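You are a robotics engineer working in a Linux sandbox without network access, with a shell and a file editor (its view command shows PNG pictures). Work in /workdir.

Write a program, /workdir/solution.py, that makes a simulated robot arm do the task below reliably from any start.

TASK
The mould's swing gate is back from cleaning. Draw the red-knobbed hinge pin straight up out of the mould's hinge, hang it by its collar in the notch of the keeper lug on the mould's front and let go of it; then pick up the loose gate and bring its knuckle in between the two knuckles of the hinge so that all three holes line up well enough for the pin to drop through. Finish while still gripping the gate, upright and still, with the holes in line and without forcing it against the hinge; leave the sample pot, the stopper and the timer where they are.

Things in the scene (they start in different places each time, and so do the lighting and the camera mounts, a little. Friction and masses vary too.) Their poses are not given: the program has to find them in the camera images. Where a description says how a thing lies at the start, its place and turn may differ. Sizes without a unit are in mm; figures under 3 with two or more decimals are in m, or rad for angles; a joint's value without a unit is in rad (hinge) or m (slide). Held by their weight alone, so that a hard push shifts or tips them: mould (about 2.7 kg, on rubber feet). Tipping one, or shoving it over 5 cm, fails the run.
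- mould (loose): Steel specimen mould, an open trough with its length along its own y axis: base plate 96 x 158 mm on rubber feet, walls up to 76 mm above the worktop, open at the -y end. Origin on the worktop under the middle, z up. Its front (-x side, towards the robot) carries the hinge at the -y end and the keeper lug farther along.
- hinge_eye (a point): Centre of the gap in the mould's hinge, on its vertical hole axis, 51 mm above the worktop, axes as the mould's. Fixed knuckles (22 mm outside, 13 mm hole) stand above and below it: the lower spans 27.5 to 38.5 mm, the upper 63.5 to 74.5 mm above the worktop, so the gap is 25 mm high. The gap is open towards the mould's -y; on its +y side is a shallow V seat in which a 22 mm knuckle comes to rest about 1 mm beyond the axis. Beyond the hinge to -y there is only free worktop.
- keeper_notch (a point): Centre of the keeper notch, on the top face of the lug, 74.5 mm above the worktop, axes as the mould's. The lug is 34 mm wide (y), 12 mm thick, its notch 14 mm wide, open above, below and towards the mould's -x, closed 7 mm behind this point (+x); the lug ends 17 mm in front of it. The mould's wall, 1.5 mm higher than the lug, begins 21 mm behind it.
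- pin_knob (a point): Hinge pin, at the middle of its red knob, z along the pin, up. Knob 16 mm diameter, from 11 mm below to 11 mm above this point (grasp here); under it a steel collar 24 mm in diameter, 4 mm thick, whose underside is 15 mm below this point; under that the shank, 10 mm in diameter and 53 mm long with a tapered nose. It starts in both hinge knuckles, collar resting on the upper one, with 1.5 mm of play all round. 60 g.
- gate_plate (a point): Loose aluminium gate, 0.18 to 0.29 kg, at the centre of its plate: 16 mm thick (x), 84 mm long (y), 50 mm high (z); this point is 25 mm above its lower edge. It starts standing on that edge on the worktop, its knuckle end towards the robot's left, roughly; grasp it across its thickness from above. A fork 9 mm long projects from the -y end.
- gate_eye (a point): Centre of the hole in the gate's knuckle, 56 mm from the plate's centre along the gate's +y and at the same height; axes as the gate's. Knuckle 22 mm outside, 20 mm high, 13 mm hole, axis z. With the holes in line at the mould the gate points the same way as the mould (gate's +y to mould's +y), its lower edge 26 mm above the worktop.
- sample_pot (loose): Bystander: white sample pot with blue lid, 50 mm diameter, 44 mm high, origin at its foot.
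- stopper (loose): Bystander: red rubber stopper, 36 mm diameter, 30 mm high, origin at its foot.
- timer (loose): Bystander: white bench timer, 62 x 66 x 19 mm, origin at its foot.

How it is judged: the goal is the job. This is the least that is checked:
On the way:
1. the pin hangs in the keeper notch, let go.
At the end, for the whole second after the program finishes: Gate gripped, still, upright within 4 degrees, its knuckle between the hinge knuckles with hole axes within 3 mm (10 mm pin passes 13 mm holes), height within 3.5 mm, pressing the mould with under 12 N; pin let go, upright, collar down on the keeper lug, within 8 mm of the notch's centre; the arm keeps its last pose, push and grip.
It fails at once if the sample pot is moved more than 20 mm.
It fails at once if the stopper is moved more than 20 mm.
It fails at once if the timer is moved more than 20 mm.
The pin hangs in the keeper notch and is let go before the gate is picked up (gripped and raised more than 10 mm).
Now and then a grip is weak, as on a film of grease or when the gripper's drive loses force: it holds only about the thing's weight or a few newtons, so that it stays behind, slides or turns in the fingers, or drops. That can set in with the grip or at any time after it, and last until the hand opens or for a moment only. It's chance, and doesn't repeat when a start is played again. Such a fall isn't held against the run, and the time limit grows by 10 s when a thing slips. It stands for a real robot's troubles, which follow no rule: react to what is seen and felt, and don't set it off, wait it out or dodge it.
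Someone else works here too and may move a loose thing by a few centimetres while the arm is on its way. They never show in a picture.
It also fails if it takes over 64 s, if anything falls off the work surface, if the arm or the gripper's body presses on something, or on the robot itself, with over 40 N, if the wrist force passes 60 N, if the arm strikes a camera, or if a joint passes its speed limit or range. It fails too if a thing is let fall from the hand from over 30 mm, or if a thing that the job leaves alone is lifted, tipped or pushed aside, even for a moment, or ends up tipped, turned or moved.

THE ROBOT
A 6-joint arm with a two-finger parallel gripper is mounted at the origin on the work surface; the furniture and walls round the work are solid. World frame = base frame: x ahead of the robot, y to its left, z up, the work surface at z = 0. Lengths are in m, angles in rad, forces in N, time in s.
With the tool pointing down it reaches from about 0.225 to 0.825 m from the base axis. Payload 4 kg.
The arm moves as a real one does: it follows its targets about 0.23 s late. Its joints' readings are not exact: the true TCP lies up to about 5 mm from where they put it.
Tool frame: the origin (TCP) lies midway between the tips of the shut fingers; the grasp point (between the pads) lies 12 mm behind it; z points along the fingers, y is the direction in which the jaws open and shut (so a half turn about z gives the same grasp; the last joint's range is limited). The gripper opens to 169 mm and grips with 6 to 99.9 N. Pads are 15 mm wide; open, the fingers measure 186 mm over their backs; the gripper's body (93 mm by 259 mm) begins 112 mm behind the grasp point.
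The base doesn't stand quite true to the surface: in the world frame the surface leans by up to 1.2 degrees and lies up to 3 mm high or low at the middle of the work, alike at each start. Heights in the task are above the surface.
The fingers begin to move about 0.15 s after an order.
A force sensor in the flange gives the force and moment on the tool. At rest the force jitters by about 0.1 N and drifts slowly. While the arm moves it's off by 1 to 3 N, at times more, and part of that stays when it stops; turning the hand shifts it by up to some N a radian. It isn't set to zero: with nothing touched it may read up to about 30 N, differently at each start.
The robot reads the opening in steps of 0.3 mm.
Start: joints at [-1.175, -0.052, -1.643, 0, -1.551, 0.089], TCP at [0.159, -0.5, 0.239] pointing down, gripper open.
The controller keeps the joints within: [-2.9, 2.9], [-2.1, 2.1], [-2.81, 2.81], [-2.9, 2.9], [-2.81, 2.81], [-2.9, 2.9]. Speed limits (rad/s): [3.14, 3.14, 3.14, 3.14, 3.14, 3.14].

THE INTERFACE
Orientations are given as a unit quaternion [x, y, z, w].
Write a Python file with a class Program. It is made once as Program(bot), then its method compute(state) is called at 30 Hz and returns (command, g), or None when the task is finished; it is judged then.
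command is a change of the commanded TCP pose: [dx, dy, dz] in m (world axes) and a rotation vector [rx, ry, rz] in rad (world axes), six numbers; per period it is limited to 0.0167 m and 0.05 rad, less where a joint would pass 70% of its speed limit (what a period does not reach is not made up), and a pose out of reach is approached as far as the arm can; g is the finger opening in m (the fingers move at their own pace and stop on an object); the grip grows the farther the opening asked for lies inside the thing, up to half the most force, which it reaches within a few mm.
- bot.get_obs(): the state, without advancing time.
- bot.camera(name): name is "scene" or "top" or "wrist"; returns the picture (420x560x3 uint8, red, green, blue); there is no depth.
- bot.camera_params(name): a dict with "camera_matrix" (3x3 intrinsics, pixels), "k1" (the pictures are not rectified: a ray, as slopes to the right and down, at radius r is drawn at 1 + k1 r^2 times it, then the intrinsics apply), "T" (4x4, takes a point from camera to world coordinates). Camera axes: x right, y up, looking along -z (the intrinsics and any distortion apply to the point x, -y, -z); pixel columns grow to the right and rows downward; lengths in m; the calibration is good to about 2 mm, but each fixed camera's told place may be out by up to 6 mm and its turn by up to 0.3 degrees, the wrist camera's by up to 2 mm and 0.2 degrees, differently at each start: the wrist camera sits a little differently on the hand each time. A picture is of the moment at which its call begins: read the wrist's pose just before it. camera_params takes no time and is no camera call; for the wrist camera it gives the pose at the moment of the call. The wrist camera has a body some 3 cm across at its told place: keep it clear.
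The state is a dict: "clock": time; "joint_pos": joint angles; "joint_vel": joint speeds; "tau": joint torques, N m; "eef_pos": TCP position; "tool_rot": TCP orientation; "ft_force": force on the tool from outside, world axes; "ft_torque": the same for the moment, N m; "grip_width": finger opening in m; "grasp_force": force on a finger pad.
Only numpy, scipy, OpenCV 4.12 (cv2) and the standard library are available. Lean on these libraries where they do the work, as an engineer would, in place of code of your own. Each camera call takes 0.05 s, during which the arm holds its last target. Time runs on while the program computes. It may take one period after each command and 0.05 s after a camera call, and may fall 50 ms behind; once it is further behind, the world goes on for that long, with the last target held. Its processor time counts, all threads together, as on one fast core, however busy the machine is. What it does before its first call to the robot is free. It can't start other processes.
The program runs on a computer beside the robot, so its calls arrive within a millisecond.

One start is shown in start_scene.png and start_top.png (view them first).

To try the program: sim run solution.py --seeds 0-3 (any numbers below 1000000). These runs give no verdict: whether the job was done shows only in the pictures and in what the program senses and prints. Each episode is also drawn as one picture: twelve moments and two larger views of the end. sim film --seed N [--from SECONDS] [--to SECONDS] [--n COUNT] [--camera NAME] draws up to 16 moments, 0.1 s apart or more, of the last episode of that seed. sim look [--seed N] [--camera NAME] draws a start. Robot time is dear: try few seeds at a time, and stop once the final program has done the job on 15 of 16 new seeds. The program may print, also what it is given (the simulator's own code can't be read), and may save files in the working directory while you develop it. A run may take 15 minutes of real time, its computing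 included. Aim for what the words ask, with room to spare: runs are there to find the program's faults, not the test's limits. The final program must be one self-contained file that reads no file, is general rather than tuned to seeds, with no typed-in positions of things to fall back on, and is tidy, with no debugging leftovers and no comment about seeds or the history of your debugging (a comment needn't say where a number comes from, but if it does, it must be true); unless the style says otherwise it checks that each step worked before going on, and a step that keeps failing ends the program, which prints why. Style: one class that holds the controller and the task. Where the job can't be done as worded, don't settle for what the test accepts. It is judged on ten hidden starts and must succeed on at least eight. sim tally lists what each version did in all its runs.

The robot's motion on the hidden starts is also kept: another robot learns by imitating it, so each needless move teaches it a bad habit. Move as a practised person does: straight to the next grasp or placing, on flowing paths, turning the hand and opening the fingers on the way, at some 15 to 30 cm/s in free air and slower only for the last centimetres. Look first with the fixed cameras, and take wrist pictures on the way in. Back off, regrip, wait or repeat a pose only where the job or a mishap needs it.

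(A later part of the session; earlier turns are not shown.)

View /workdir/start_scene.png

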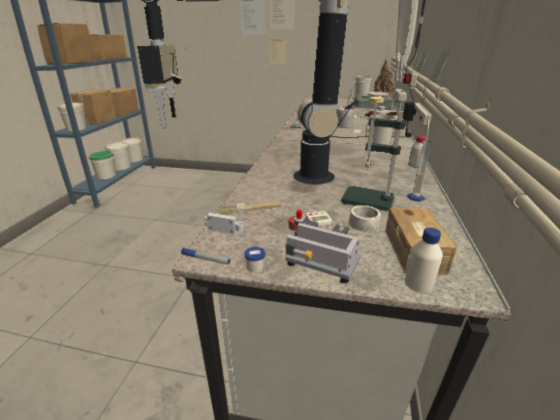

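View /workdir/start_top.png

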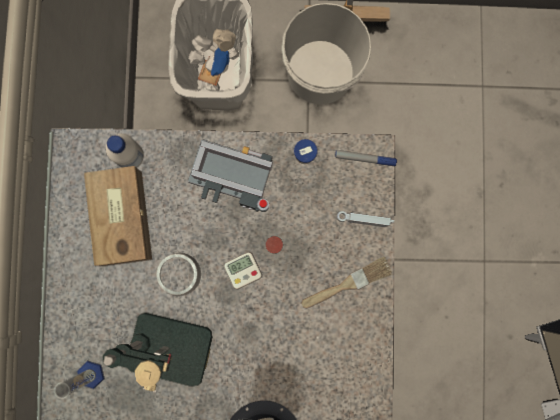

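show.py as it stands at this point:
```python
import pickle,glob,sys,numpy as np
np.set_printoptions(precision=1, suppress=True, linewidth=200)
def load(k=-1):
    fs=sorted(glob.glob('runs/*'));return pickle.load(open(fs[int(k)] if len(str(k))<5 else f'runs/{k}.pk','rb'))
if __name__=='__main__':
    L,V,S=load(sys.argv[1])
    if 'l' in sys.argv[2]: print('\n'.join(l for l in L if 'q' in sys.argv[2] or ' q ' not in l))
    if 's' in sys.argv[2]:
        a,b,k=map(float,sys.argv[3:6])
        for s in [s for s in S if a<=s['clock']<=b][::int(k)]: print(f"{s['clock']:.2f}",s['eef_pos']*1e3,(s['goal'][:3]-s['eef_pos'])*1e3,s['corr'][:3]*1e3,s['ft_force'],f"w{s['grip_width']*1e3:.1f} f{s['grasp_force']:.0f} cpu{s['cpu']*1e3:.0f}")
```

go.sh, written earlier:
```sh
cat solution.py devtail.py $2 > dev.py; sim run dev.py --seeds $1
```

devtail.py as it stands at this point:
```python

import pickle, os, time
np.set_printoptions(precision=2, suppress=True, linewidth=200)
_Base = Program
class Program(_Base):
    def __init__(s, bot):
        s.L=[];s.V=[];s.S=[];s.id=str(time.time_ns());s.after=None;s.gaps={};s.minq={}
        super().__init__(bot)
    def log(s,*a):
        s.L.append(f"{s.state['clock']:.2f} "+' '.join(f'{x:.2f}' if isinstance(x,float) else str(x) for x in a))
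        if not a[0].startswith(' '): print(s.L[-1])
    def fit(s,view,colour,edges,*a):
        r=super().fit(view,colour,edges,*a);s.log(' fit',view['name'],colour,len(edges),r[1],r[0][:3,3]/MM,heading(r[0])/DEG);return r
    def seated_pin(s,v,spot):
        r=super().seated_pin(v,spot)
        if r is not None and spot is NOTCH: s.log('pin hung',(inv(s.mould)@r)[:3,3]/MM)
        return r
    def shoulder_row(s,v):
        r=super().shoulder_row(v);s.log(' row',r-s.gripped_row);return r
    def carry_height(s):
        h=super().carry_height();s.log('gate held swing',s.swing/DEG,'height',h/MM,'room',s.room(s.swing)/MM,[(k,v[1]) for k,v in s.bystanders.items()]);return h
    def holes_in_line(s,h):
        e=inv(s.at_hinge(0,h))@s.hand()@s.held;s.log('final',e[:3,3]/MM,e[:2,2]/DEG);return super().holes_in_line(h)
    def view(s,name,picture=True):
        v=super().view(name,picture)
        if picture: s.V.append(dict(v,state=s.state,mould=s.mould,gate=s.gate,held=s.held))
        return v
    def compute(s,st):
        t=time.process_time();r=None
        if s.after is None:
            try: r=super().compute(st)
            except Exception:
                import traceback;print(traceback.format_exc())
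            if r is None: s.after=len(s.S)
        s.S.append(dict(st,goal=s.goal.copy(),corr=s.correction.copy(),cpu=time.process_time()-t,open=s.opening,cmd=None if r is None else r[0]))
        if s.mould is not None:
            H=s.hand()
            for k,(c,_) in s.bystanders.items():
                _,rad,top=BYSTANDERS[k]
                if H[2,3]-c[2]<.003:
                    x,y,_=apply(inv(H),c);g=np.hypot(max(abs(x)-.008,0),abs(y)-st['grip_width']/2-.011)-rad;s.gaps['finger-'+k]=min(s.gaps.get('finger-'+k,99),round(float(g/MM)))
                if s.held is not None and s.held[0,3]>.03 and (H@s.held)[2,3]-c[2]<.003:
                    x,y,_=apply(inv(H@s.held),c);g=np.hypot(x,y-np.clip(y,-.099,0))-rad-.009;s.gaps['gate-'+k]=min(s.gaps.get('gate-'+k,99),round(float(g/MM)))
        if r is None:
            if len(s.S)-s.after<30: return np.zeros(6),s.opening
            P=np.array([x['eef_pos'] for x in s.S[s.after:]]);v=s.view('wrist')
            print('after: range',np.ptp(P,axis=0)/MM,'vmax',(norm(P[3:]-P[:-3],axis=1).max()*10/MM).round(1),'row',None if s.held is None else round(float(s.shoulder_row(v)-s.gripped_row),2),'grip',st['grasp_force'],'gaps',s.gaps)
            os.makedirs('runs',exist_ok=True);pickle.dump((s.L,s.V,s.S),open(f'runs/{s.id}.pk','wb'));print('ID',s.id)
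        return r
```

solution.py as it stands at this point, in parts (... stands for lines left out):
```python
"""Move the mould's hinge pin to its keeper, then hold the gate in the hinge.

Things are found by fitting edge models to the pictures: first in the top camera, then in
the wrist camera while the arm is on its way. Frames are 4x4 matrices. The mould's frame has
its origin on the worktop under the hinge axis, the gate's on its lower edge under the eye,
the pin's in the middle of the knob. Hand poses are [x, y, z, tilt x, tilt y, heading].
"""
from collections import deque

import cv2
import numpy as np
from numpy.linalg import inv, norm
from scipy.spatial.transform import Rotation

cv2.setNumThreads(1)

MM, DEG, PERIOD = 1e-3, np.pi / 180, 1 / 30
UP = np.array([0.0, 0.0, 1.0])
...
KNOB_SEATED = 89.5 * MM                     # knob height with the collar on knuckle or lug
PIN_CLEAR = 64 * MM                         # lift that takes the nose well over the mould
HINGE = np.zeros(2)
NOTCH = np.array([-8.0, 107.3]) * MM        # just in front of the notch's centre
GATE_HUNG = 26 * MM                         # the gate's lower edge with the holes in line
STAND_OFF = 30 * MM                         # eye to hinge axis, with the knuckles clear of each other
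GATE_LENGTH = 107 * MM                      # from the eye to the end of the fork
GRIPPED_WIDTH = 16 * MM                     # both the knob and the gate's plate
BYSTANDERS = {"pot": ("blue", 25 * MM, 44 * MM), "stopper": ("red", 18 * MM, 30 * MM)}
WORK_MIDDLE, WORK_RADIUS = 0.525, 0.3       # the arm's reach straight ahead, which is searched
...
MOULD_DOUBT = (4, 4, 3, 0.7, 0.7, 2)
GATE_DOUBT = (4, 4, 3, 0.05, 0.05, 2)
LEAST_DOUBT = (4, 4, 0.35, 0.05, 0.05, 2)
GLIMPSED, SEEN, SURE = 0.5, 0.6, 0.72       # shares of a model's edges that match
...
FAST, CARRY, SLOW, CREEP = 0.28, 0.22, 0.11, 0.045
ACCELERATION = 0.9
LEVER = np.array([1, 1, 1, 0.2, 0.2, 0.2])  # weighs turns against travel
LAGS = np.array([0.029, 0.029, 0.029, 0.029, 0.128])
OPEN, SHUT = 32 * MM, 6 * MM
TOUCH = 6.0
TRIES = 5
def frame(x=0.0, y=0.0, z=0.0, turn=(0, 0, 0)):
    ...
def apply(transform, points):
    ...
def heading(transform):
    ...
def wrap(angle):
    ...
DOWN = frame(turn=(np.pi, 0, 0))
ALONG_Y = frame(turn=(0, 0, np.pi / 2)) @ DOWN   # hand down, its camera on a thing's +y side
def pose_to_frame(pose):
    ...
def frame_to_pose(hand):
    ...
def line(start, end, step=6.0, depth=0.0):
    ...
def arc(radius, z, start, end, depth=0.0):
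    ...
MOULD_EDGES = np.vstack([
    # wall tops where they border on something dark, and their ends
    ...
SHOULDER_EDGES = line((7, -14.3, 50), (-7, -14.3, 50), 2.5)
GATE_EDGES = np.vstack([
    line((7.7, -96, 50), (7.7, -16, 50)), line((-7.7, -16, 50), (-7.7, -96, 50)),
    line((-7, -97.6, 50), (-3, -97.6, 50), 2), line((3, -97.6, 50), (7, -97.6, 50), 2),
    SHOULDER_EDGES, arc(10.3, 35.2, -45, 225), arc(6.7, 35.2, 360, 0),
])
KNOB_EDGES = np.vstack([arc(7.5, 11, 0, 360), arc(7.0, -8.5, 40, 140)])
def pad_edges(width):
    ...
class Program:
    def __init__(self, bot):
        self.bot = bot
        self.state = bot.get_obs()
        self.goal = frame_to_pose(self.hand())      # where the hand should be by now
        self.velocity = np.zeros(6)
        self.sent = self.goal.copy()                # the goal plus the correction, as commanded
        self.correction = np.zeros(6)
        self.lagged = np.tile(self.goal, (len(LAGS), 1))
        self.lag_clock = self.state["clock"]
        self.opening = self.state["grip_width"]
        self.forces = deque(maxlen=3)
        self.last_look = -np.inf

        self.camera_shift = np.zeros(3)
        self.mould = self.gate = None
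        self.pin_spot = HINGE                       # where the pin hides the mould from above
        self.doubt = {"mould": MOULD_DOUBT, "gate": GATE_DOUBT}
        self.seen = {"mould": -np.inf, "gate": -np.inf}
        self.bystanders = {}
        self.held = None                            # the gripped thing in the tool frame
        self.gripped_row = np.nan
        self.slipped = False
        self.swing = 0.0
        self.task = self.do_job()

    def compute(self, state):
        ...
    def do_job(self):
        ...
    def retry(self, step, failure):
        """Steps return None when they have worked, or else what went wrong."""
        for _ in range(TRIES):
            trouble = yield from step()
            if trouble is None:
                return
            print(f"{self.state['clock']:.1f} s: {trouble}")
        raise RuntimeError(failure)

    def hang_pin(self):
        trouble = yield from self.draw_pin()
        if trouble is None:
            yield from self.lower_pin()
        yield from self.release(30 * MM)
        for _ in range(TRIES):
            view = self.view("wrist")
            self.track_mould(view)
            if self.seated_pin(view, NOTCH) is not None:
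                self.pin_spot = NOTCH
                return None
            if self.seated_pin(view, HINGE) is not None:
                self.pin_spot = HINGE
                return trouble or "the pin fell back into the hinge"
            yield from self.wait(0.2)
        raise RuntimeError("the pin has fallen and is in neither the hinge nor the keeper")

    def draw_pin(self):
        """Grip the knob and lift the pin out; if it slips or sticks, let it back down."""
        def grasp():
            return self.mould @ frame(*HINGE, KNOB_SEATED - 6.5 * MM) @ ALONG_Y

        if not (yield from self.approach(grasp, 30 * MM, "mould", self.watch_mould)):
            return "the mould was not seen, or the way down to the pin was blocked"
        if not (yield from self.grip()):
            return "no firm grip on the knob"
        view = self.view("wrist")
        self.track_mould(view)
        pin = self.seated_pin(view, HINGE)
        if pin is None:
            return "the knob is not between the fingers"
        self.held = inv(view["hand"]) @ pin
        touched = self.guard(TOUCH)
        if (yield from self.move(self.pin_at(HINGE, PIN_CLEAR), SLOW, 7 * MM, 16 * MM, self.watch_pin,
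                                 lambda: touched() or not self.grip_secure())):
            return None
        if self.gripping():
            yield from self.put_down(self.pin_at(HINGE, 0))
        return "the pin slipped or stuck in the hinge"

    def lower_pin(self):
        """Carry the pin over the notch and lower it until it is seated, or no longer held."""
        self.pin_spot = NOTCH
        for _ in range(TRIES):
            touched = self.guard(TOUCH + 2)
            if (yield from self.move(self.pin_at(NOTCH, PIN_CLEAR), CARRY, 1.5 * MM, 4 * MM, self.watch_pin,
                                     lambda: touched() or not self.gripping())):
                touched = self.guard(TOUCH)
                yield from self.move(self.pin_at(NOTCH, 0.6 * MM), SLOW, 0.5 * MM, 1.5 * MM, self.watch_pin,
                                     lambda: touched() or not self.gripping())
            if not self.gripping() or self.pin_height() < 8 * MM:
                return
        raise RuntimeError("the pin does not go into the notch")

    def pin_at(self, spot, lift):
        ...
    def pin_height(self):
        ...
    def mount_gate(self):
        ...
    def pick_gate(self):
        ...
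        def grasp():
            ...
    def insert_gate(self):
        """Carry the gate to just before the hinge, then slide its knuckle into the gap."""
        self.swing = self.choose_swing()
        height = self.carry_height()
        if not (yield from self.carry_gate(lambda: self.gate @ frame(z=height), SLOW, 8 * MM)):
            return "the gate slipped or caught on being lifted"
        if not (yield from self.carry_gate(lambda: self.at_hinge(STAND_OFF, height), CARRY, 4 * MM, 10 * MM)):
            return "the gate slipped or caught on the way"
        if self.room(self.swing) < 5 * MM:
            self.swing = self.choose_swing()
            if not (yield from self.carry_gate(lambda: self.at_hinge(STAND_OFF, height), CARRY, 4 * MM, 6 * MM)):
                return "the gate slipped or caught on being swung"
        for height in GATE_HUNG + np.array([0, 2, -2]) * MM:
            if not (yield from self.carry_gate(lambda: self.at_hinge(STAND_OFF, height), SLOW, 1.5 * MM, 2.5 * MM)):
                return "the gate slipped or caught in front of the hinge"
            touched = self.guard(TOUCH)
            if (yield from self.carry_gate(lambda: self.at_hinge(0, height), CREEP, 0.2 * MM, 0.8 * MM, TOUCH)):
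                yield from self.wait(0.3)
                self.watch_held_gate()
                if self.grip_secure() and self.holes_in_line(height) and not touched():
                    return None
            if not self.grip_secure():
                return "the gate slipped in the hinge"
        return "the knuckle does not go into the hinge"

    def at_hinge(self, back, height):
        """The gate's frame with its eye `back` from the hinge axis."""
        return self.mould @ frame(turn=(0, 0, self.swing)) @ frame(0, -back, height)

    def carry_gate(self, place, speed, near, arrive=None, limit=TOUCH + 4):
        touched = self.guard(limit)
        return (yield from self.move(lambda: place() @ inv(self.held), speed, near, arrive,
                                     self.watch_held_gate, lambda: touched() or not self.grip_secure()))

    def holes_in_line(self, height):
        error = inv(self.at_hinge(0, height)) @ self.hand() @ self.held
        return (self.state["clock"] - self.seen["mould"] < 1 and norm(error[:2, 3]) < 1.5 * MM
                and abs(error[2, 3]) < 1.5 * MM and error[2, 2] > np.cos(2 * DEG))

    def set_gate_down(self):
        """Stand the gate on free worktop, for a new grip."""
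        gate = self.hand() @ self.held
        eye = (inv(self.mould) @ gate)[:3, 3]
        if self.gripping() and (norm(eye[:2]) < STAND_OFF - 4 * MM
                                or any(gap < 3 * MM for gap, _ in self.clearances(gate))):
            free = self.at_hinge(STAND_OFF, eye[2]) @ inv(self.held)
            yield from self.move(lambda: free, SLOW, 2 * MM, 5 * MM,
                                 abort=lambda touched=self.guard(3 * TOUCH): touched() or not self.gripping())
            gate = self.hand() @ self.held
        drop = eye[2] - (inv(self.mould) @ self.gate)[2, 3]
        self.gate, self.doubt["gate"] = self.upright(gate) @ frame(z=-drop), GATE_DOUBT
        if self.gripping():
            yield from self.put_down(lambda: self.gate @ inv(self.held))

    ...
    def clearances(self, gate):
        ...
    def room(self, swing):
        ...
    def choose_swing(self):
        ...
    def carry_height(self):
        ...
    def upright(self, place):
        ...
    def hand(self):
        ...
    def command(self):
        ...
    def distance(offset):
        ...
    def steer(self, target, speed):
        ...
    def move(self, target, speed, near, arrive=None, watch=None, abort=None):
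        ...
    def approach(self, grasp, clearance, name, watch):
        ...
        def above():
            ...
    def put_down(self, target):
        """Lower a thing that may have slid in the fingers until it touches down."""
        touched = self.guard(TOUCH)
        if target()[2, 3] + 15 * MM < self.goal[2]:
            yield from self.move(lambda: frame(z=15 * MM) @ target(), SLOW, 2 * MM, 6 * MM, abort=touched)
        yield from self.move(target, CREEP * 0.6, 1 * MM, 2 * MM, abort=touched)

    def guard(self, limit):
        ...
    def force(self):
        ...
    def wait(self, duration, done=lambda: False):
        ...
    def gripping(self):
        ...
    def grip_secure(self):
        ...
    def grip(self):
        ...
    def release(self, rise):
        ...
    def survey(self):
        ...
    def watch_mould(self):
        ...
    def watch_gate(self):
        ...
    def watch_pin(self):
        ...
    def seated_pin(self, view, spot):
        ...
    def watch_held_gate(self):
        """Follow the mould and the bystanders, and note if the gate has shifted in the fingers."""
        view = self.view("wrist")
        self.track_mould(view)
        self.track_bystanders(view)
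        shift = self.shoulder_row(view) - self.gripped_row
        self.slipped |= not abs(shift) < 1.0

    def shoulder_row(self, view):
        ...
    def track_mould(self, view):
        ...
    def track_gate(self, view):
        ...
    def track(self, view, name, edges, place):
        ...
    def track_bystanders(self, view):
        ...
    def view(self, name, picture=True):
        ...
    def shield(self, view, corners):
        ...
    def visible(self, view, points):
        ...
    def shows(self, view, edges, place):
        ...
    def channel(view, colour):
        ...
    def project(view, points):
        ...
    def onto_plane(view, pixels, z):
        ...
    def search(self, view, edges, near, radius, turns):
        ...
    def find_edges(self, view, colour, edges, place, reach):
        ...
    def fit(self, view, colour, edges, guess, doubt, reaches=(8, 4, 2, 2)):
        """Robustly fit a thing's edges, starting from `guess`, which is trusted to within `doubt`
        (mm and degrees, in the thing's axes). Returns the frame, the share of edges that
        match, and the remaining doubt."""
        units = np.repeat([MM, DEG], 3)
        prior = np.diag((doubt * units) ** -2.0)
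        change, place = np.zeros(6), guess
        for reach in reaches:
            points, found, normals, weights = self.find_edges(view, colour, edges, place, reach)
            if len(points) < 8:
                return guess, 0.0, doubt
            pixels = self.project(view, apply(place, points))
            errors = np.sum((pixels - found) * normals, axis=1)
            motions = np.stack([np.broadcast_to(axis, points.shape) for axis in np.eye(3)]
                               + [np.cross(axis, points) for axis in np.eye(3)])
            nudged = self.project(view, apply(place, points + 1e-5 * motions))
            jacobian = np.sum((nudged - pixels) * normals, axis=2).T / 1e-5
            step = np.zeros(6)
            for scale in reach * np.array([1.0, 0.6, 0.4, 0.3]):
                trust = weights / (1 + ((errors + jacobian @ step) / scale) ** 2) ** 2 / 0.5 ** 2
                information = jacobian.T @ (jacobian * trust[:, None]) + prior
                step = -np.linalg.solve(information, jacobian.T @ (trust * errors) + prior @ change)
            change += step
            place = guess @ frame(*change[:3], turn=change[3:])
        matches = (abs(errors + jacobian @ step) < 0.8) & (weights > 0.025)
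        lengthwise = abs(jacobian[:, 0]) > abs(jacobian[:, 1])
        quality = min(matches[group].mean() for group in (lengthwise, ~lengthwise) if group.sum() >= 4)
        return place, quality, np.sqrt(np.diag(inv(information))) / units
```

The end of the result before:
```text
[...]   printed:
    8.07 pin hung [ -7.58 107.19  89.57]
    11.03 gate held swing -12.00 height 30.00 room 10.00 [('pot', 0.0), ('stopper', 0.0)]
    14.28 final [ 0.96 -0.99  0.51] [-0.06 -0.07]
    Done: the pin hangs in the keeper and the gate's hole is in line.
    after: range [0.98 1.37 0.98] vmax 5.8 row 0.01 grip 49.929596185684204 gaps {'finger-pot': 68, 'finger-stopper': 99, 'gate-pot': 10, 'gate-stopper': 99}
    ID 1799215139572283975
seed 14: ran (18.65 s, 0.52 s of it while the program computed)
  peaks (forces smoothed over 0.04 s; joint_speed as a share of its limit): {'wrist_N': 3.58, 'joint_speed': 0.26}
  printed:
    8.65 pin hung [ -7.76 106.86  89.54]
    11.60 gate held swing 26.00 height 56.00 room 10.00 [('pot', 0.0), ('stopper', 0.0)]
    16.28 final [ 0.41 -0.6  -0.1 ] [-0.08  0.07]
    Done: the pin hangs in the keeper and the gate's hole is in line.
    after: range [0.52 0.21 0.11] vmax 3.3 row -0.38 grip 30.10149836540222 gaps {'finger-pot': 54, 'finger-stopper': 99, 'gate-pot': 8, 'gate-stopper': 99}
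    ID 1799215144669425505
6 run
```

```bash
cd /workdir; cat > prof.py <<'E'
from show import *
import cv2
im=np.full((260*len(sys.argv[1:]),1700,3),255,'u1')
for j,k in enumerate(sys.argv[1:]):
    L,V,S=load(k);t=np.array([s['clock'] for s in S]);P=np.array([s['eef_pos'] for s in S]);v=np.linalg.norm(P[2:]-P[:-2],axis=1)/(t[2:]-t[:-2]);y0=260*j+250
    for c in (0,.1,.2,.3): cv2.line(im,(0,int(y0-c*750)),(1700,int(y0-c*750)),(210,)*3)
    for x in range(19): cv2.putText(im,str(x),(x*90,y0+9),0,.35,(0,0,0))
    pl=lambda a,b,c:cv2.polylines(im,[np.c_[a*90,y0-b].astype(int)],False,c,1,cv2.LINE_AA)
    pl(t[1:-1],v*750,(0,0,255));pl(t,P[:,2]*900,(255,0,0));pl(t,np.array([s['grasp_force'] for s in S])*.5,(0,150,0))
cv2.imwrite('m.png',im)
E
python3 prof.py 1799215096430931039 1799215096431509531 1799215144669425505
```

View /workdir/m.png

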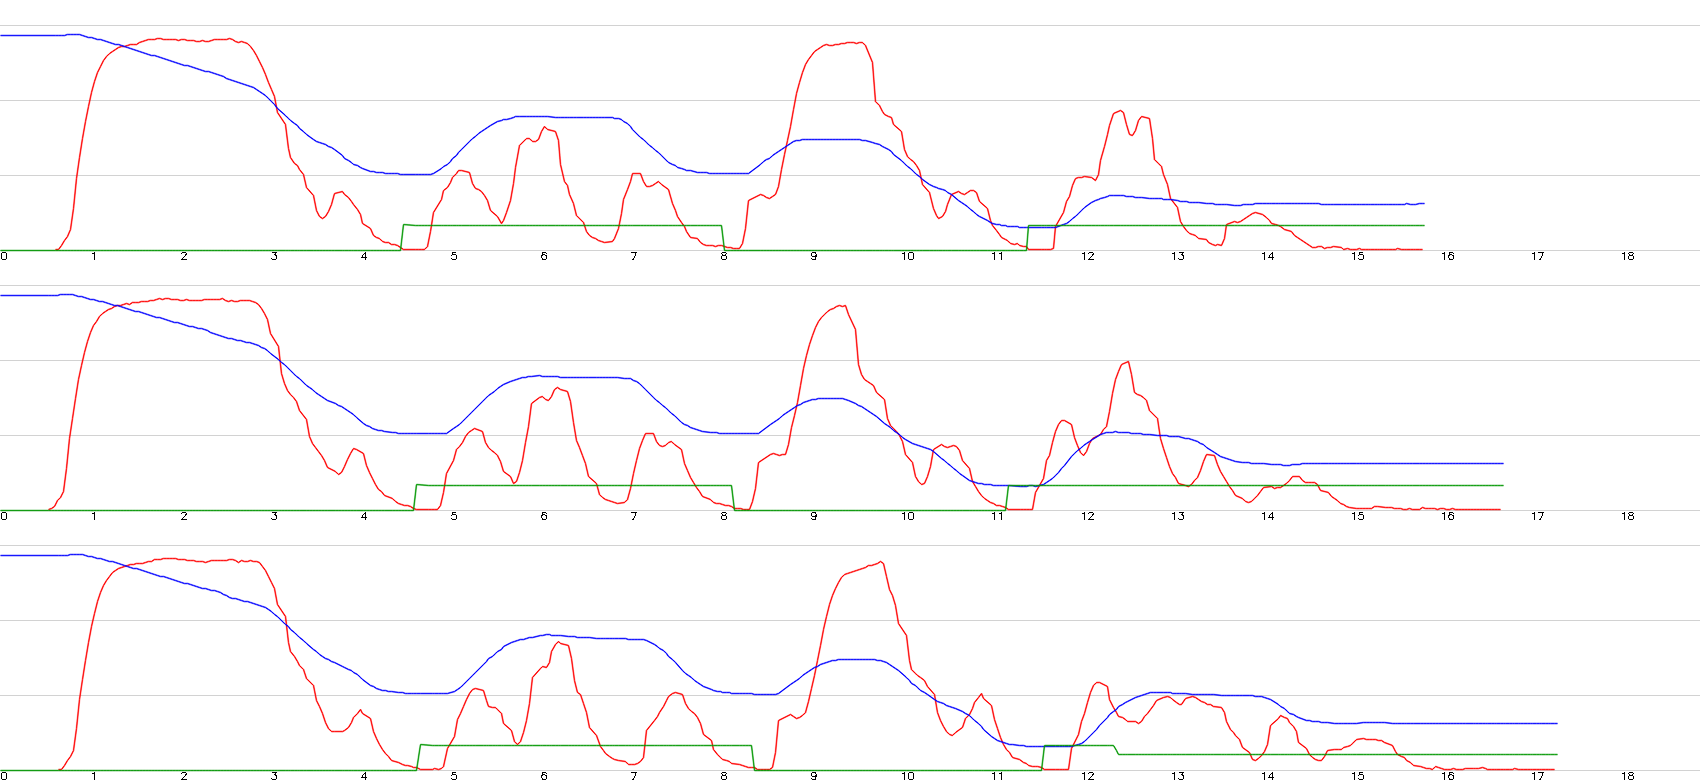

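```bash
cd /workdir; python3 - <<'E'
s=open('solution.py').read()
def rep(a,b):
    global s
    assert s.count(a)==1,a
    s=s.replace(a,b)
rep('CARRY, 1.5 * MM, 4 * MM, self.watch_pin','CARRY, 2 * MM, 6 * MM, self.watch_pin')
rep('''        touched = self.guard(TOUCH)
        if target()[2, 3]''','''        touched = self.guard(TOUCH)

        def down():
            return touched() or not self.gripping()

        if target()[2, 3]''')
rep('6 * MM, abort=touched)','6 * MM, abort=down)');rep('2 * MM, abort=touched)','2 * MM, abort=down)')
rep('''        if self.gripping():
            yield from self.put_down(self.pin_at(HINGE, 0))''','''        yield from self.put_down(self.pin_at(HINGE, 0))''')
rep('''        if self.gripping():
            yield from self.put_down(lambda''','''        yield from self.put_down(lambda''')
rep('''            yield from self.move(lambda: free, SLOW, 2 * MM, 5 * MM,
                                 abort=lambda touched=self.guard(3 * TOUCH): touched() or not self.gripping())''','''            touched = self.guard(3 * TOUCH)
            yield from self.move(lambda: free, SLOW, 2 * MM, 5 * MM, abort=lambda: touched() or not self.gripping())''')
open('solution.py','w').write(s)
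E
cat > inj1.py <<'E'
_B2=Program
class Program(_B2):
    def survey(s):
        super().survey();s.mould=frame(.03,-.025)@s.mould@frame(turn=(0,0,.17));s.n=0;s.t0=None
    def compute(s,st):
        r=super().compute(st)
        if r and s.t0 is None and s.held is not None and s.held[0,3]>.03 and (s.hand()@s.held)[2,3]-s.gate[2,3]>.019: s.t0=st['clock'];print('drop',s.t0)
        if r and s.t0 and st['clock']-s.t0<.25: return r[0],.019
        return r
E
cat > inj2.py <<'E'
_B2=Program
class Program(_B2):
    def survey(s):
        super().survey();s.mould=frame(-.025,.03)@s.mould@frame(turn=(0,0,-.17))
    def at_hinge(s,back,height): return super().at_hinge(back,height+.0038)
E
bash go.sh 15-16 inj1.py; bash go.sh 17 inj2.py
```

```text
seed 15: ran (20.01 s, 0.46 s of it while the program computed)
  peaks (forces smoothed over 0.04 s; joint_speed as a share of its limit): {'wrist_N': 12.42, 'joint_speed': 0.44}
  printed:
    8.01 pin hung [ -8.19 108.49  89.57]
    10.81 gate held swing 0.00 height 30.00 room 10.00 [('pot', 0.0), ('stopper', 0.0)]
    drop 11.425
    12.5 s: the gate slipped or caught on the way
    14.19 gate held swing 0.00 height 30.00 room 10.00 [('pot', 0.0), ('stopper', 0.0)]
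    17.64 final [ 0.94 -0.39  0.5 ] [-0.06 -0.05]
    Done: the pin hangs in the keeper and the gate's hole is in line.
    after: range [1.07 0.98 1.05] vmax 5.3 row 0.04 grip 49.941158294677734 gaps {'finger-pot': 99, 'finger-stopper': 99, 'gate-pot': 99, 'gate-stopper': 53}
    ID 1799215247747796358
seed 16: stopped at 42.11 s: the program stopped with an error, or used up its computing time (42.11 s, 0.44 s of it while the program computed)
  peaks (forces smoothed over 0.04 s; joint_speed as a share of its limit): {'wrist_N': 5.0, 'joint_speed': 0.34}; upsets: ['gate was moved 20 mm at 2.0 s']
  printed:
    Traceback (most recent call last):
      File "/workdir/dev.py", line 780, in compute
        r=super().compute(st)
      File "/workdir/dev.py", line 773, in compute
        os.makedirs('runs',exist_ok=True);pickle.dump((s.L,s.V,s.S),open(f'runs/{s.id}.pk','wb'));print('ID',s.id)
                                          ~~~~~~~~~~~^^^^^^^^^^^^^^^^^^^^^^^^^^^^^^^^^^^^^^^^^^^^
    OSError: [Errno 27] File too large
    8.12 pin hung [ -7.95 107.89  89.55]
    10.81 gate held swing 0.00 height 30.00 room 10.00 [('pot', 0.0), ('stopper', 0.0)]
    drop 11.425
    12.5 s: the gate slipped or caught on the way
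    14.22 gate held swing 0.00 height 30.00 room 10.00 [('pot', 0.0), ('stopper', 0.0)]
    15.0 s: the gate slipped or caught on being lifted
    16.26 gate held swing 0.00 height 30.00 room 10.00 [('pot', 0.0), ('stopper', 0.0)]
    19.16 final [ 0.32 -1.7   0.32] [-0.06  0.02]
    21.43 final [-0.25 -1.9  -0.18] [0.01 0.04]
    23.69 final [-0.2  -1.68 -0.14] [-0.01  0.04]
    25.9 s: the knuckle does not go into the hinge
    27.21 gate held swing 0.00 height 30.00 room 10.00 [('pot', 0.0), ('stopper', 0.0)]
    29.86 final [-0.15 -1.78  0.16] [0.01 0.03]
    32.12 final [-0.18 -1.83 -0.25] [0.   0.04]
    34.42 final [-0.32 -1.89 -0.23] [0.01 0.04]
    36.6 s: the knuckle does not go into the hinge
    37.94 gate held swing 0.00 height 30.00 room 10.00 [('pot', 0.0), ('stopper', 0.0)]
    41.04 final [-0.12 -0.15 -0.05] [0.02 0.02]
    Done: the pin hangs in the keeper and the gate's hole is in line.
    after: range [0.08 0.45 0.08] vmax 1.8 row -0.02 grip 49.93516445159912 gaps {'finger-pot': 38, 'finger-stopper': 68, 'gate-pot': 53, 'gate-stopper': 65}
seed 15 drawn, picture: /workdir/pics/film_50_15.png
seed 16 drawn, picture: /workdir/pics/film_50_16.png
2 run
seed 17: ran (41.42 s, 0.43 s of it while the program computed)
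  peaks (forces smoothed over 0.04 s; joint_speed as a share of its limit): {'wrist_N': 14.92, 'joint_speed': 0.25}
  printed:
    8.50 pin hung [ -7.82 107.87  89.56]
    11.25 gate held swing 0.00 height 30.00 room 10.00 [('pot', 0.0), ('stopper', 0.0)]
    17.0 s: the gate slipped or caught in front of the hinge
    18.33 gate held swing 0.00 height 30.00 room 10.00 [('pot', 0.0), ('stopper', 0.0)]
    20.9 s: the gate slipped in the hinge
    22.15 gate held swing 0.00 height 30.00 room 10.00 [('pot', 0.0), ('stopper', 0.0)]
    28.1 s: the gate slipped or caught in front of the hinge
    29.35 gate held swing 0.00 height 30.00 room 10.00 [('pot', 0.0), ('stopper', 0.0)]
    34.0 s: the gate slipped or caught in front of the hinge
    35.25 gate held swing 0.00 height 30.00 room 10.00 [('pot', 0.0), ('stopper', 0.0)]
    39.1 s: the gate slipped or caught in front of the hinge
    Giving up: the gate could not be brought into the hinge
    after: range [ 2.86  0.97 26.67] vmax 111.5 row None grip 0.0 gaps {'finger-pot': 99, 'finger-stopper': 99, 'gate-pot': 53, 'gate-stopper': 99}
    ID 1799215367910765965
seed 17 drawn, picture: /workdir/pics/film_51_17.png
1 run
```

```bash
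cd /workdir; rm -f $(ls runs/* | while read f; do python3 -c "import pickle;pickle.load(open('$f','rb'))" 2>/dev/null || echo $f; done); python3 show.py 1799215096525259599 ls 13.2 15.5 2 | awk '$1>13.2' | sort -n -s -k1,1; python3 show.py 1799215367910765965 ls 13 17 2 | awk '$1>13.2 && $1<16.5' | sort -n -s -k1,1 | grep -v fit
```

```text
13.21 [ 544.8 -103.    53.2] [-1.2  8.9 -0.4] [ 2.3  0.6 -0.3] [-7.8 -2.6 -8.2] w15.7 f50 cpu1
13.28  fit wrist grey 109 0.80 [545.37 -25.04   1.7 ] 9.38
13.28  row -0.03
13.28 [ 545.3 -100.8   53.2] [-1.6  9.7 -0.5] [ 1.7  0.4 -0.4] [-7.2 -1.8 -8.8] w15.7 f50 cpu31
13.39 [545.4 -96.5  53. ] [-1.7  8.4 -0.4] [ 1.3  0.3 -0.5] [-8.1 -1.8 -8.4] w15.7 f50 cpu1
13.46 [544.8 -94.4  52.7] [-1.1  9.3 -0.2] [ 1.1  0.1 -0.4] [-7.5 -1.2 -8.5] w15.7 f50 cpu1
13.53 [544.1 -92.   52.6] [-0.3 10.  -0.1] [ 1.3  0.1 -0.3] [-7.7 -1.4 -8.1] w15.7 f50 cpu1
13.59  fit wrist grey 109 0.65 [545.35 -24.89   1.59] 9.35
13.59  fit wrist grey 109 0.65 [545.32 -24.84   1.6 ] 9.31
13.59  row -0.04
13.59 [543.7 -89.5  52.4] [ 0.1 10.3 -0. ] [ 1.5 -0.1 -0.2] [-7.4 -1.4 -8.8] w15.7 f50 cpu110
13.71 [543.4 -84.9  52.4] [ 0.4  7.2 -0.1] [ 1.6 -0.2 -0.2] [-7.1 -1.8 -9. ] w15.7 f50 cpu1
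13.78 [543.3 -82.8  52.4] [ 0.4  5.7 -0.1] [ 1.7 -0.3 -0.2] [-7.4 -1.3 -8.1] w15.7 f50 cpu2
13.84 [543.4 -80.9  52.4] [ 0.4  4.1 -0.1] [ 1.8 -0.3 -0.2] [-7.3 -1.4 -8.4] w15.7 f50 cpu1
13.91  fit wrist grey 109 0.75 [545.35 -24.86   1.54] 9.28
13.91  row -0.02
13.91 [543.4 -79.4  52.4] [ 0.3  2.8 -0.1] [ 1.8 -0.4 -0.2] [-7.4 -1.4 -8.5] w15.7 f50 cpu33
14.03 [543.5 -77.6  52.2] [ 0.2  1.  -0. ] [ 1.9 -0.5 -0.2] [-7.5 -1.4 -8.2] w15.7 f50 cpu2
14.09 [543.6 -77.1  52.3] [ 0.1  0.6 -0. ] [ 1.9 -0.6 -0.2] [-7.3 -1.3 -8.6] w15.7 f50 cpu1
14.16 [543.5 -77.   52.2] [ 0.2  0.5 -0. ] [ 2.  -0.5 -0.2] [-7.2 -1.5 -8.4] w15.7 f50 cpu1
14.22 [543.5 -77.1  52.2] [ 0.2  0.6 -0. ] [ 2.  -0.4 -0.2] [-7.  -1.3 -8.5] w15.7 f50 cpu2
14.29 [543.5 -77.3  52.3] [ 0.2  0.8 -0.1] [ 2.  -0.2 -0.2] [-7.  -1.5 -8.8] w15.7 f50 cpu1
14.36 [543.5 -77.6  52.2] [ 0.2  1.1 -0. ] [ 2.1  0.1 -0.2] [-6.4 -1.5 -8.7] w15.7 f50 cpu1
14.39  fit wrist grey 109 0.75 [545.31 -24.92   1.59] 9.23
14.39  row -0.02
14.39 final [-0.07 -1.23  0.02] [0.01 0.03]
14.47 [543.4 -77.5  52.2] [ 0.3  1.  -0. ] [ 2.1  0.1 -0.2] [-7.1 -1.7 -9. ] w15.7 f50 cpu0
14.54 [543.4 -77.2  52.3] [ 0.3  0.8 -0.1] [ 2.1  0.1 -0.2] [-6.9 -1.8 -8.9] w15.7 f50 cpu0
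14.61 [543.5 -77.   52.3] [ 0.2  0.6 -0.1] [ 2.1  0.1 -0.2] [-6.8 -1.8 -8.7] w15.7 f50 cpu0
14.68 [543.5 -76.9  52.3] [ 0.2  0.5 -0.1] [ 2.1  0.1 -0.2] [-7.3 -1.7 -8.4] w15.7 f50 cpu0
14.74 [543.5 -76.8  52.3] [ 0.2  0.3 -0.1] [ 2.1  0.1 -0.2] [-7.  -1.9 -8.2] w15.7 f50 cpu0
14.81 [543.5 -76.7  52.3] [ 0.2  0.3 -0.1] [ 2.1  0.1 -0.2] [-7.2 -1.7 -8. ] w15.7 f50 cpu0
14.88 [543.5 -76.7  52.3] [ 0.2  0.2 -0.1] [ 2.1  0.1 -0.2] [-7.6 -1.4 -8.1] w15.7 f50 cpu0
14.94 [543.5 -76.6  52.3] [ 0.2  0.2 -0.1] [ 2.1  0.1 -0.2] [-7.  -1.9 -8.2] w15.7 f50 cpu0
15.01 [543.5 -76.6  52.3] [ 0.2  0.1 -0.1] [ 2.1  0.1 -0.2] [-7.2 -1.6 -8.3] w15.7 f50 cpu0
15.07 [543.5 -76.6  52.3] [ 0.2  0.2 -0.1] [ 2.1  0.1 -0.2] [-7.1 -1.2 -8.3] w15.7 f50 cpu0
15.14 [543.5 -76.6  52.3] [ 0.2  0.1 -0.1] [ 2.1  0.1 -0.2] [-7.  -1.3 -8.4] w15.7 f50 cpu0
15.21 [543.6 -76.6  52.3] [ 0.1  0.1 -0.1] [ 2.1  0.1 -0.2] [-6.9 -1.7 -8.1] w15.7 f50 cpu0
15.28 [543.5 -76.6  52.3] [ 0.2  0.1 -0.1] [ 2.1  0.1 -0.2] [-7.1 -1.4 -8.4] w15.7 f50 cpu0
15.34 [543.5 -76.6  52.3] [ 0.2  0.1 -0.1] [ 2.1  0.1 -0.2] [-7.1 -1.6 -8.6] w15.7 f50 cpu0
15.41  row -0.03
15.41 [543.4 -76.6  52.3] [ 0.3  0.1 -0.1] [ 2.1  0.1 -0.2] [-7.  -1.6 -8.3] w15.7 f50 cpu0
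13.25 [ 506.8 -153.2   57.3] [-0.2 -3.7  0.3] [ 2.4  3.8 -1. ] [  6.9 -16.8  -4.9] w15.7 f50 cpu1
13.32 [ 506.  -151.6   57.1] [-0.  -8.8  0.7] [ 2.9  4.4 -1.1] [  7.8 -11.   -5.4] w15.7 f50 cpu2
13.38 [ 505.9 -151.9   57. ] [ -0.2 -10.    0.9] [ 3.2  4.7 -1.1] [ 8.8 -6.2 -5.4] w15.7 f50 cpu3
13.45  row 0.06
13.45 [ 505.7 -151.9   56.7] [-0.6 -9.9  1.3] [ 3.4  3.3 -0.7] [ 9.3 -5.3 -4.8] w15.7 f50 cpu36
13.57 [ 505.6 -152.6   56.3] [-1.3 -8.5  1.7] [ 3.5  1.2 -0.2] [ 9.1 -1.2 -6. ] w15.7 f50 cpu2
13.63 [ 505.9 -154.4   56.6] [-2.  -6.4  1.4] [ 3.3 -0.1  0.1] [ 9.5 -1.4 -6.1] w15.7 f50 cpu1
13.70 [ 506.2 -156.2   57.1] [-2.4 -4.5  0.8] [ 2.9 -0.6  0.1] [ 9.7 -1.6 -5.8] w15.7 f50 cpu2
13.77  row -0.00
13.77 [ 506.2 -157.6   57.6] [-2.4 -3.   0.4] [ 2.4 -0.7 -0. ] [ 9.5 -1.  -6.2] w15.7 f50 cpu27
13.88 [ 505.2 -159.1   57.9] [-1.3 -0.6  0.1] [ 2.2 -0.8 -0. ] [ 9.3 -1.6 -6.7] w15.7 f50 cpu1
13.95 [ 504.7 -159.6   57.8] [-0.6  3.   0.1] [ 2.2 -0.9 -0. ] [ 9.  -1.2 -6.6] w15.7 f50 cpu2
14.02 [ 504.6 -160.    57.9] [-0.1  6.4 -0.1] [ 2.1 -0.7 -0. ] [ 9.2 -0.9 -6.1] w15.7 f50 cpu1
14.08  row -0.01
14.08 [ 504.6 -160.    58. ] [ 0.1  9.3 -0.2] [ 1.9 -0.2 -0.1] [ 9.6 -2.  -5.9] w15.7 f50 cpu32
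14.20 [ 505.5 -157.4   58.4] [-0.5  9.7 -0.6] [ 1.5  0.2 -0.3] [10.1 -1.9 -5.7] w15.7 f50 cpu3
14.27 [ 505.9 -155.5   58.6] [-0.6 10.7 -0.8] [ 1.1  0.5 -0.5] [ 9.7 -1.6 -5.5] w15.7 f50 cpu1
14.33 [ 505.7 -152.9   58.3] [-0.2 11.2 -0.6] [ 0.9  0.6 -0.6] [ 9.7 -2.2 -6.3] w15.7 f50 cpu2
14.40  row 0.10
14.40 [ 505.5 -152.    58.3] [ 0.3 13.2 -0.7] [ 0.9  1.8 -0.7] [ 9.2 -4.6 -5. ] w15.7 f50 cpu35
14.52 [ 505.3 -151.3   59. ] [-0.1 -0.9 -0.5] [ 1.   3.4 -1.2] [  9.9 -14.4  -5.7] w15.7 f50 cpu2
14.58 [ 505.1 -149.7   58.9] [-0.6 -6.5 -2.5] [ 1.2  4.2 -1.4] [  8.6 -13.5  -4.9] w15.7 f50 cpu1
14.65 [ 504.8 -149.3   58.7] [-0.7 -9.2 -3.7] [ 1.5  4.6 -1.6] [  9.3 -10.3  -4.2] w15.7 f50 cpu2
14.72  row 0.05
14.72 [ 504.5 -149.5   58.5] [-1.2 -9.6 -4.1] [ 1.6  3.9 -1.7] [ 8.9 -4.5 -4.5] w15.7 f50 cpu27
14.83 [ 504.  -149.7   56.1] [-0.3 -0.9  0.4] [ 1.8  2.  -1.5] [ 9.9 -0.3 -6.3] w15.7 f50 cpu2
14.90 [ 503.2 -150.8   55. ] [-0.7 -3.3  3.2] [ 2.1  0.5 -1.2] [ 9.2 -1.4 -6.6] w15.7 f50 cpu3
14.97 [ 502.5 -151.    54.9] [-0.7 -5.2  4.3] [ 2.4 -0.3 -1. ] [ 9.7 -1.1 -5.1] w15.7 f50 cpu2
15.03 [ 502.3 -151.1   54.9] [-0.7 -6.   4.6] [ 2.7 -0.8 -0.6] [ 9.8 -1.3 -5.6] w15.7 f50 cpu1
15.10 [ 502.3 -151.5   54.9] [-0.9 -5.9  4.8] [ 2.6 -1.4  0.1] [10.1 -0.7 -5.9] w15.7 f50 cpu2
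15.17 [ 501.9 -152.9   55.2] [-0.5 -4.7  4.7] [ 2.6 -1.8  0.9] [10.4 -1.  -5.7] w15.7 f50 cpu1
15.23 [ 501.  -154.9   55.8] [ 0.3 -2.8  4.1] [ 3.  -1.7  1.5] [ 9.6 -0.6 -6.3] w15.7 f50 cpu2
15.30 [ 500.2 -156.9   57. ] [ 1.1 -0.6 -0.1] [ 3.5 -1.2  1.8] [ 8.8 -1.6 -6.1] w15.7 f50 cpu2
15.37 [ 500.5 -158.4   58.3] [ 0.7  1.4 -8. ] [ 3.7 -0.5  1.7] [ 9.9 -1.2 -6.1] w15.7 f50 cpu2
15.43 [ 501.  -158.6   58.6] [  0.1   2.  -13.9] [ 3.6 -0.1  1.3] [10.1 -1.4 -6.4] w15.7 f50 cpu3
15.50 [ 502.3 -159.    58.6] [ -1.2   2.6 -16.6] [3.1 0.2 0.3] [ 9.2 -1.6 -5. ] w15.7 f50 cpu1
15.57 [ 504.7 -159.4   56.5] [ -3.6   3.  -15.7] [ 1.7  0.8 -1.1] [ 9.2 -1.4 -5.2] w15.7 f50 cpu1
15.63 [ 504.9 -158.8   52.5] [ -3.8   2.6 -12.2] [ 0.6  1.2 -1.9] [10.2 -1.3 -5.2] w15.7 f50 cpu1
15.70 [ 503.3 -157.9   48.2] [-2.2  1.6 -8.1] [ 0.5  1.3 -1.9] [ 9.7 -1.4 -6.3] w15.7 f50 cpu2
15.77 [ 501.1 -156.9   44.7] [-0.   0.6 -5.6] [ 1.2  1.1 -1.6] [10.  -1.5 -5.6] w15.7 f50 cpu2
15.83 [ 499.8 -156.2   42.2] [ 1.2 -0.  -4.9] [ 2.1  0.8 -1.2] [10.  -0.8 -6.3] w15.7 f50 cpu2
15.90 [ 500.  -155.9   40.6] [ 1.1 -0.3 -5. ] [ 2.3  0.6 -0.9] [ 9.5 -1.  -5.3] w15.7 f50 cpu2
15.97 [ 500.3 -155.8   39. ] [ 0.8 -0.5 -5.3] [ 2.3  0.5 -0.7] [ 9.7 -1.5 -5.6] w15.7 f50 cpu2
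16.03 [ 500.6 -155.7   37.6] [ 0.4 -0.5 -5.6] [ 2.3  0.4 -0.5] [ 8.8 -1.6 -5.3] w15.7 f50 cpu2
16.10 [ 500.8 -155.8   36. ] [ 0.2 -0.4 -5.9] [ 2.2  0.3 -0.4] [ 9.4 -2.  -5.8] w15.7 f50 cpu1
16.17 [ 500.9 -155.8   34.4] [ 0.1 -0.5 -6.1] [ 2.2  0.2 -0.3] [ 9.4 -1.5 -5.4] w15.7 f50 cpu1
16.23 [ 501.  -155.8   32.8] [ 0.1 -0.4 -6.2] [ 2.2  0.2 -0.2] [ 9.4 -1.4 -5.9] w15.7 f50 cpu2
16.30 [ 501.1 -155.8   31.1] [ 0.  -0.4 -5.5] [ 2.2  0.1 -0.1] [10.1 -1.6 -6. ] w15.7 f50 cpu2
16.37 [ 501.1 -155.8   29.5] [-0.  -0.4 -4.3] [ 2.2 -0.  -0.1] [10.3 -1.4 -5.7] w15.7 f50 cpu2
16.43 [ 501.1 -155.8   28.1] [ 0.  -0.4 -3. ] [ 2.2 -0.1 -0. ] [10.  -1.3 -5. ] w15.7 f50 cpu2
```

```bash
cd /workdir; python3 - <<'E'
s=open('solution.py').read()
def rep(a,b):
    global s
    assert s.count(a)==1,a
    s=s.replace(a,b)
def between(a,b,new):
    global s
    i=s.index(a);j=s.index(b,i);s=s[:i]+new+s[j:]
between('        for height in GATE_HUNG + np.array','    def at_hinge','''        for _ in range(TRIES):
            if not (yield from self.carry_gate(lambda: self.at_hinge(STAND_OFF, self.hung), SLOW, 1.5 * MM, 2.5 * MM)):
                return "the gate slipped or caught in front of the hinge"
            if (yield from self.slide_in()):
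                return None
            yield from self.back_out()
            self.watch_held_gate()
            if not self.grip_secure():
                return "the gate slipped at the hinge"
        return "the knuckle does not go into the hinge"

    def slide_in(self):
        """Creep onto the hinge axis until the holes are seen in line. After a bump, the next
        try is made at another height."""
        touched = self.guard(TOUCH)
        for _ in range(TRIES):
            if (yield from self.move(lambda: self.at_hinge(0, self.hung) @ inv(self.held), CREEP, 0.2 * MM, 1 * MM,
                                     self.watch_held_gate, lambda: touched() or not self.grip_secure())):
                yield from self.wait(0.25)
                self.watch_held_gate()
            if touched():
                self.hung = next(self.other_heights)
                return False
            if not self.grip_secure():
                return False
            if self.holes_in_line():
                return True
        return False

    def back_out(self):
        """Take the gate, level, to the free place before the hinge."""
        free = self.at_hinge(STAND_OFF, (inv(self.mould) @ self.hand() @ self.held)[2, 3]) @ inv(self.held)
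        touched = self.guard(4 * TOUCH)
        yield from self.move(lambda: free, SLOW, 2 * MM, 3 * MM, abort=lambda: touched() or not self.gripping())

''')
rep('''near, arrive=None, limit=TOUCH + 4):
        touched = self.guard(limit)''','''near, arrive=None):
        touched = self.guard(TOUCH + 4)''')
rep('def holes_in_line(self, height):','def holes_in_line(self):');rep('inv(self.at_hinge(0, height)) @','inv(self.at_hinge(0, self.hung)) @')
between('''        gate = self.hand() @ self.held
        eye =''','        self.gate, self.doubt["gate"] = self.upright','''        if any(gap < 3 * MM for gap, _ in self.clearances(self.hand() @ self.held)):
            yield from self.back_out()
        gate = self.hand() @ self.held
        drop = (inv(self.mould) @ gate)[2, 3] - (inv(self.mould) @ self.gate)[2, 3]
''')
rep('back_out(self)','stand_off(self)');s=s.replace('self.back_out()','self.stand_off()')
rep('self.slipped |= not','self.slipped = not')
rep('''        self.swing = 0.0
''','''        self.swing = 0.0                            # the gate's turn about the hinge axis
        self.hung = GATE_HUNG
        self.other_heights = cycle(GATE_HUNG + np.array([-2, 2, 0]) * MM)
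''')
rep('from collections import deque\n','from collections import deque\nfrom itertools import cycle\n')
rep('< 0.8) & (w','< 1.1) & (w')
open('solution.py','w').write(s)
d=open('devtail.py').read()
d=d.replace('holes_in_line(s,h)','holes_in_line(s)').replace('at_hinge(0,h)','at_hinge(0,s.hung)').replace('holes_in_line(h)','holes_in_line()').replace("pickle.dump((s.L,s.V,s.S)","pickle.dump((s.L,s.V[:75],s.S)")
open('devtail.py','w').write(d)
E
cat > qq.py <<'E'
from show import *
import solution as S
from solution import *
p=S.Program.__new__(S.Program);rng=np.random.default_rng(0);good={'m':[],'g':[]};bad={'m':[],'g':[]}
for k in range(-12,0):
    L,V,St=load(k);W=[v for v in V if v['name']=='wrist']
    for v,n in zip(W[2:],W[3:]):
        t=v['state']['clock']
        for key,E,T in (('m',MOULD_EDGES[norm(MOULD_EDGES[:,:2]-(HINGE if t<5.6 else NOTCH),axis=1)>.015],n['mould']),('g',GATE_EDGES,n['gate'])):
            if key=='g' and (t<9 or v['held'] is not None or t>11): continue
            if not p.shows(v,E,T): continue
            good[key].append((p.fit(v,'grey',E,T,LEAST_DOUBT)[1],k,t))
            T2=T@frame(y=rng.choice([-1,1])*rng.uniform(.008,.03));F,q,_=p.fit(v,'grey',E,T2,LEAST_DOUBT)
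            if norm(F[:3,3]-T[:3,3])>.003 and p.shows(v,E,F): bad[key].append((q,k,t,norm(F[:3,3]-T[:3,3])*1e3))
np.set_printoptions(precision=2)
for k in 'mg': print(k,len(good[k]),np.array(sorted(good[k])[:8]).T,len(bad[k]),np.array(sorted(bad[k])[-8:]).T,sep='\n')
E
python3 qq.py; bash go.sh 17 inj2.py
```

```text
m
373
[[  0.17   0.47   0.62   0.65   0.67   0.69   0.7    0.7 ]
 [ -5.    -2.   -12.    -1.   -11.    -2.   -11.   -11.  ]
 [  2.7    9.34   9.57  24.03   6.82   6.26   7.9    7.95]]
321
[[  0.36   0.36   0.36   0.38   0.4    0.46   0.5    0.88]
 [ -9.    -5.    -7.    -3.    -2.   -10.    -3.    -5.  ]
 [  7.69   7.82   6.54   8.65   7.53   8.33   5.28   9.3 ]
 [ 14.46  14.39  24.24  14.03  14.32  14.23  24.09   5.04]]
g
54
[[  0.1    0.8    0.8    0.94   0.95   0.96   0.96   0.96]
 [ -5.    -9.    -2.   -10.    -6.   -12.   -12.   -10.  ]
 [  9.3    9.11   9.34   9.63   9.26   9.57   9.89  10.58]]
54
[[  0.24   0.25   0.27   0.3    0.31   0.33   0.38   0.45]
 [ -4.    -7.    -3.    -9.   -10.    -8.    -6.    -4.  ]
 [ 10.04   9.43   9.98   9.11   9.63   9.62   9.26   9.41]
 [ 25.69  14.73  12.56  31.78  16.9   30.09  15.16  20.7 ]]
seed 17: ran (18.31 s, 0.61 s of it while the program computed)
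  peaks (forces smoothed over 0.04 s; joint_speed as a share of its limit): {'wrist_N': 13.93, 'joint_speed': 0.25}
  printed:
    8.64 pin hung [ -7.69 107.99  89.56]
    11.44 gate held swing 0.00 height 30.00 room 10.00 [('pot', 0.0), ('stopper', 0.0)]
    15.94 final [ 0.19 -0.18 -0.07] [-0.03 -0.04]
    Done: the pin hangs in the keeper and the gate's hole is in line.
    after: range [0.57 0.28 0.12] vmax 5.0 row -0.02 grip 49.91950213909149 gaps {'finger-pot': 99, 'finger-stopper': 99, 'gate-pot': 54, 'gate-stopper': 99}
    ID 1799215542260126966
seed 17 drawn, picture: /workdir/pics/film_52_17.png
1 run
```

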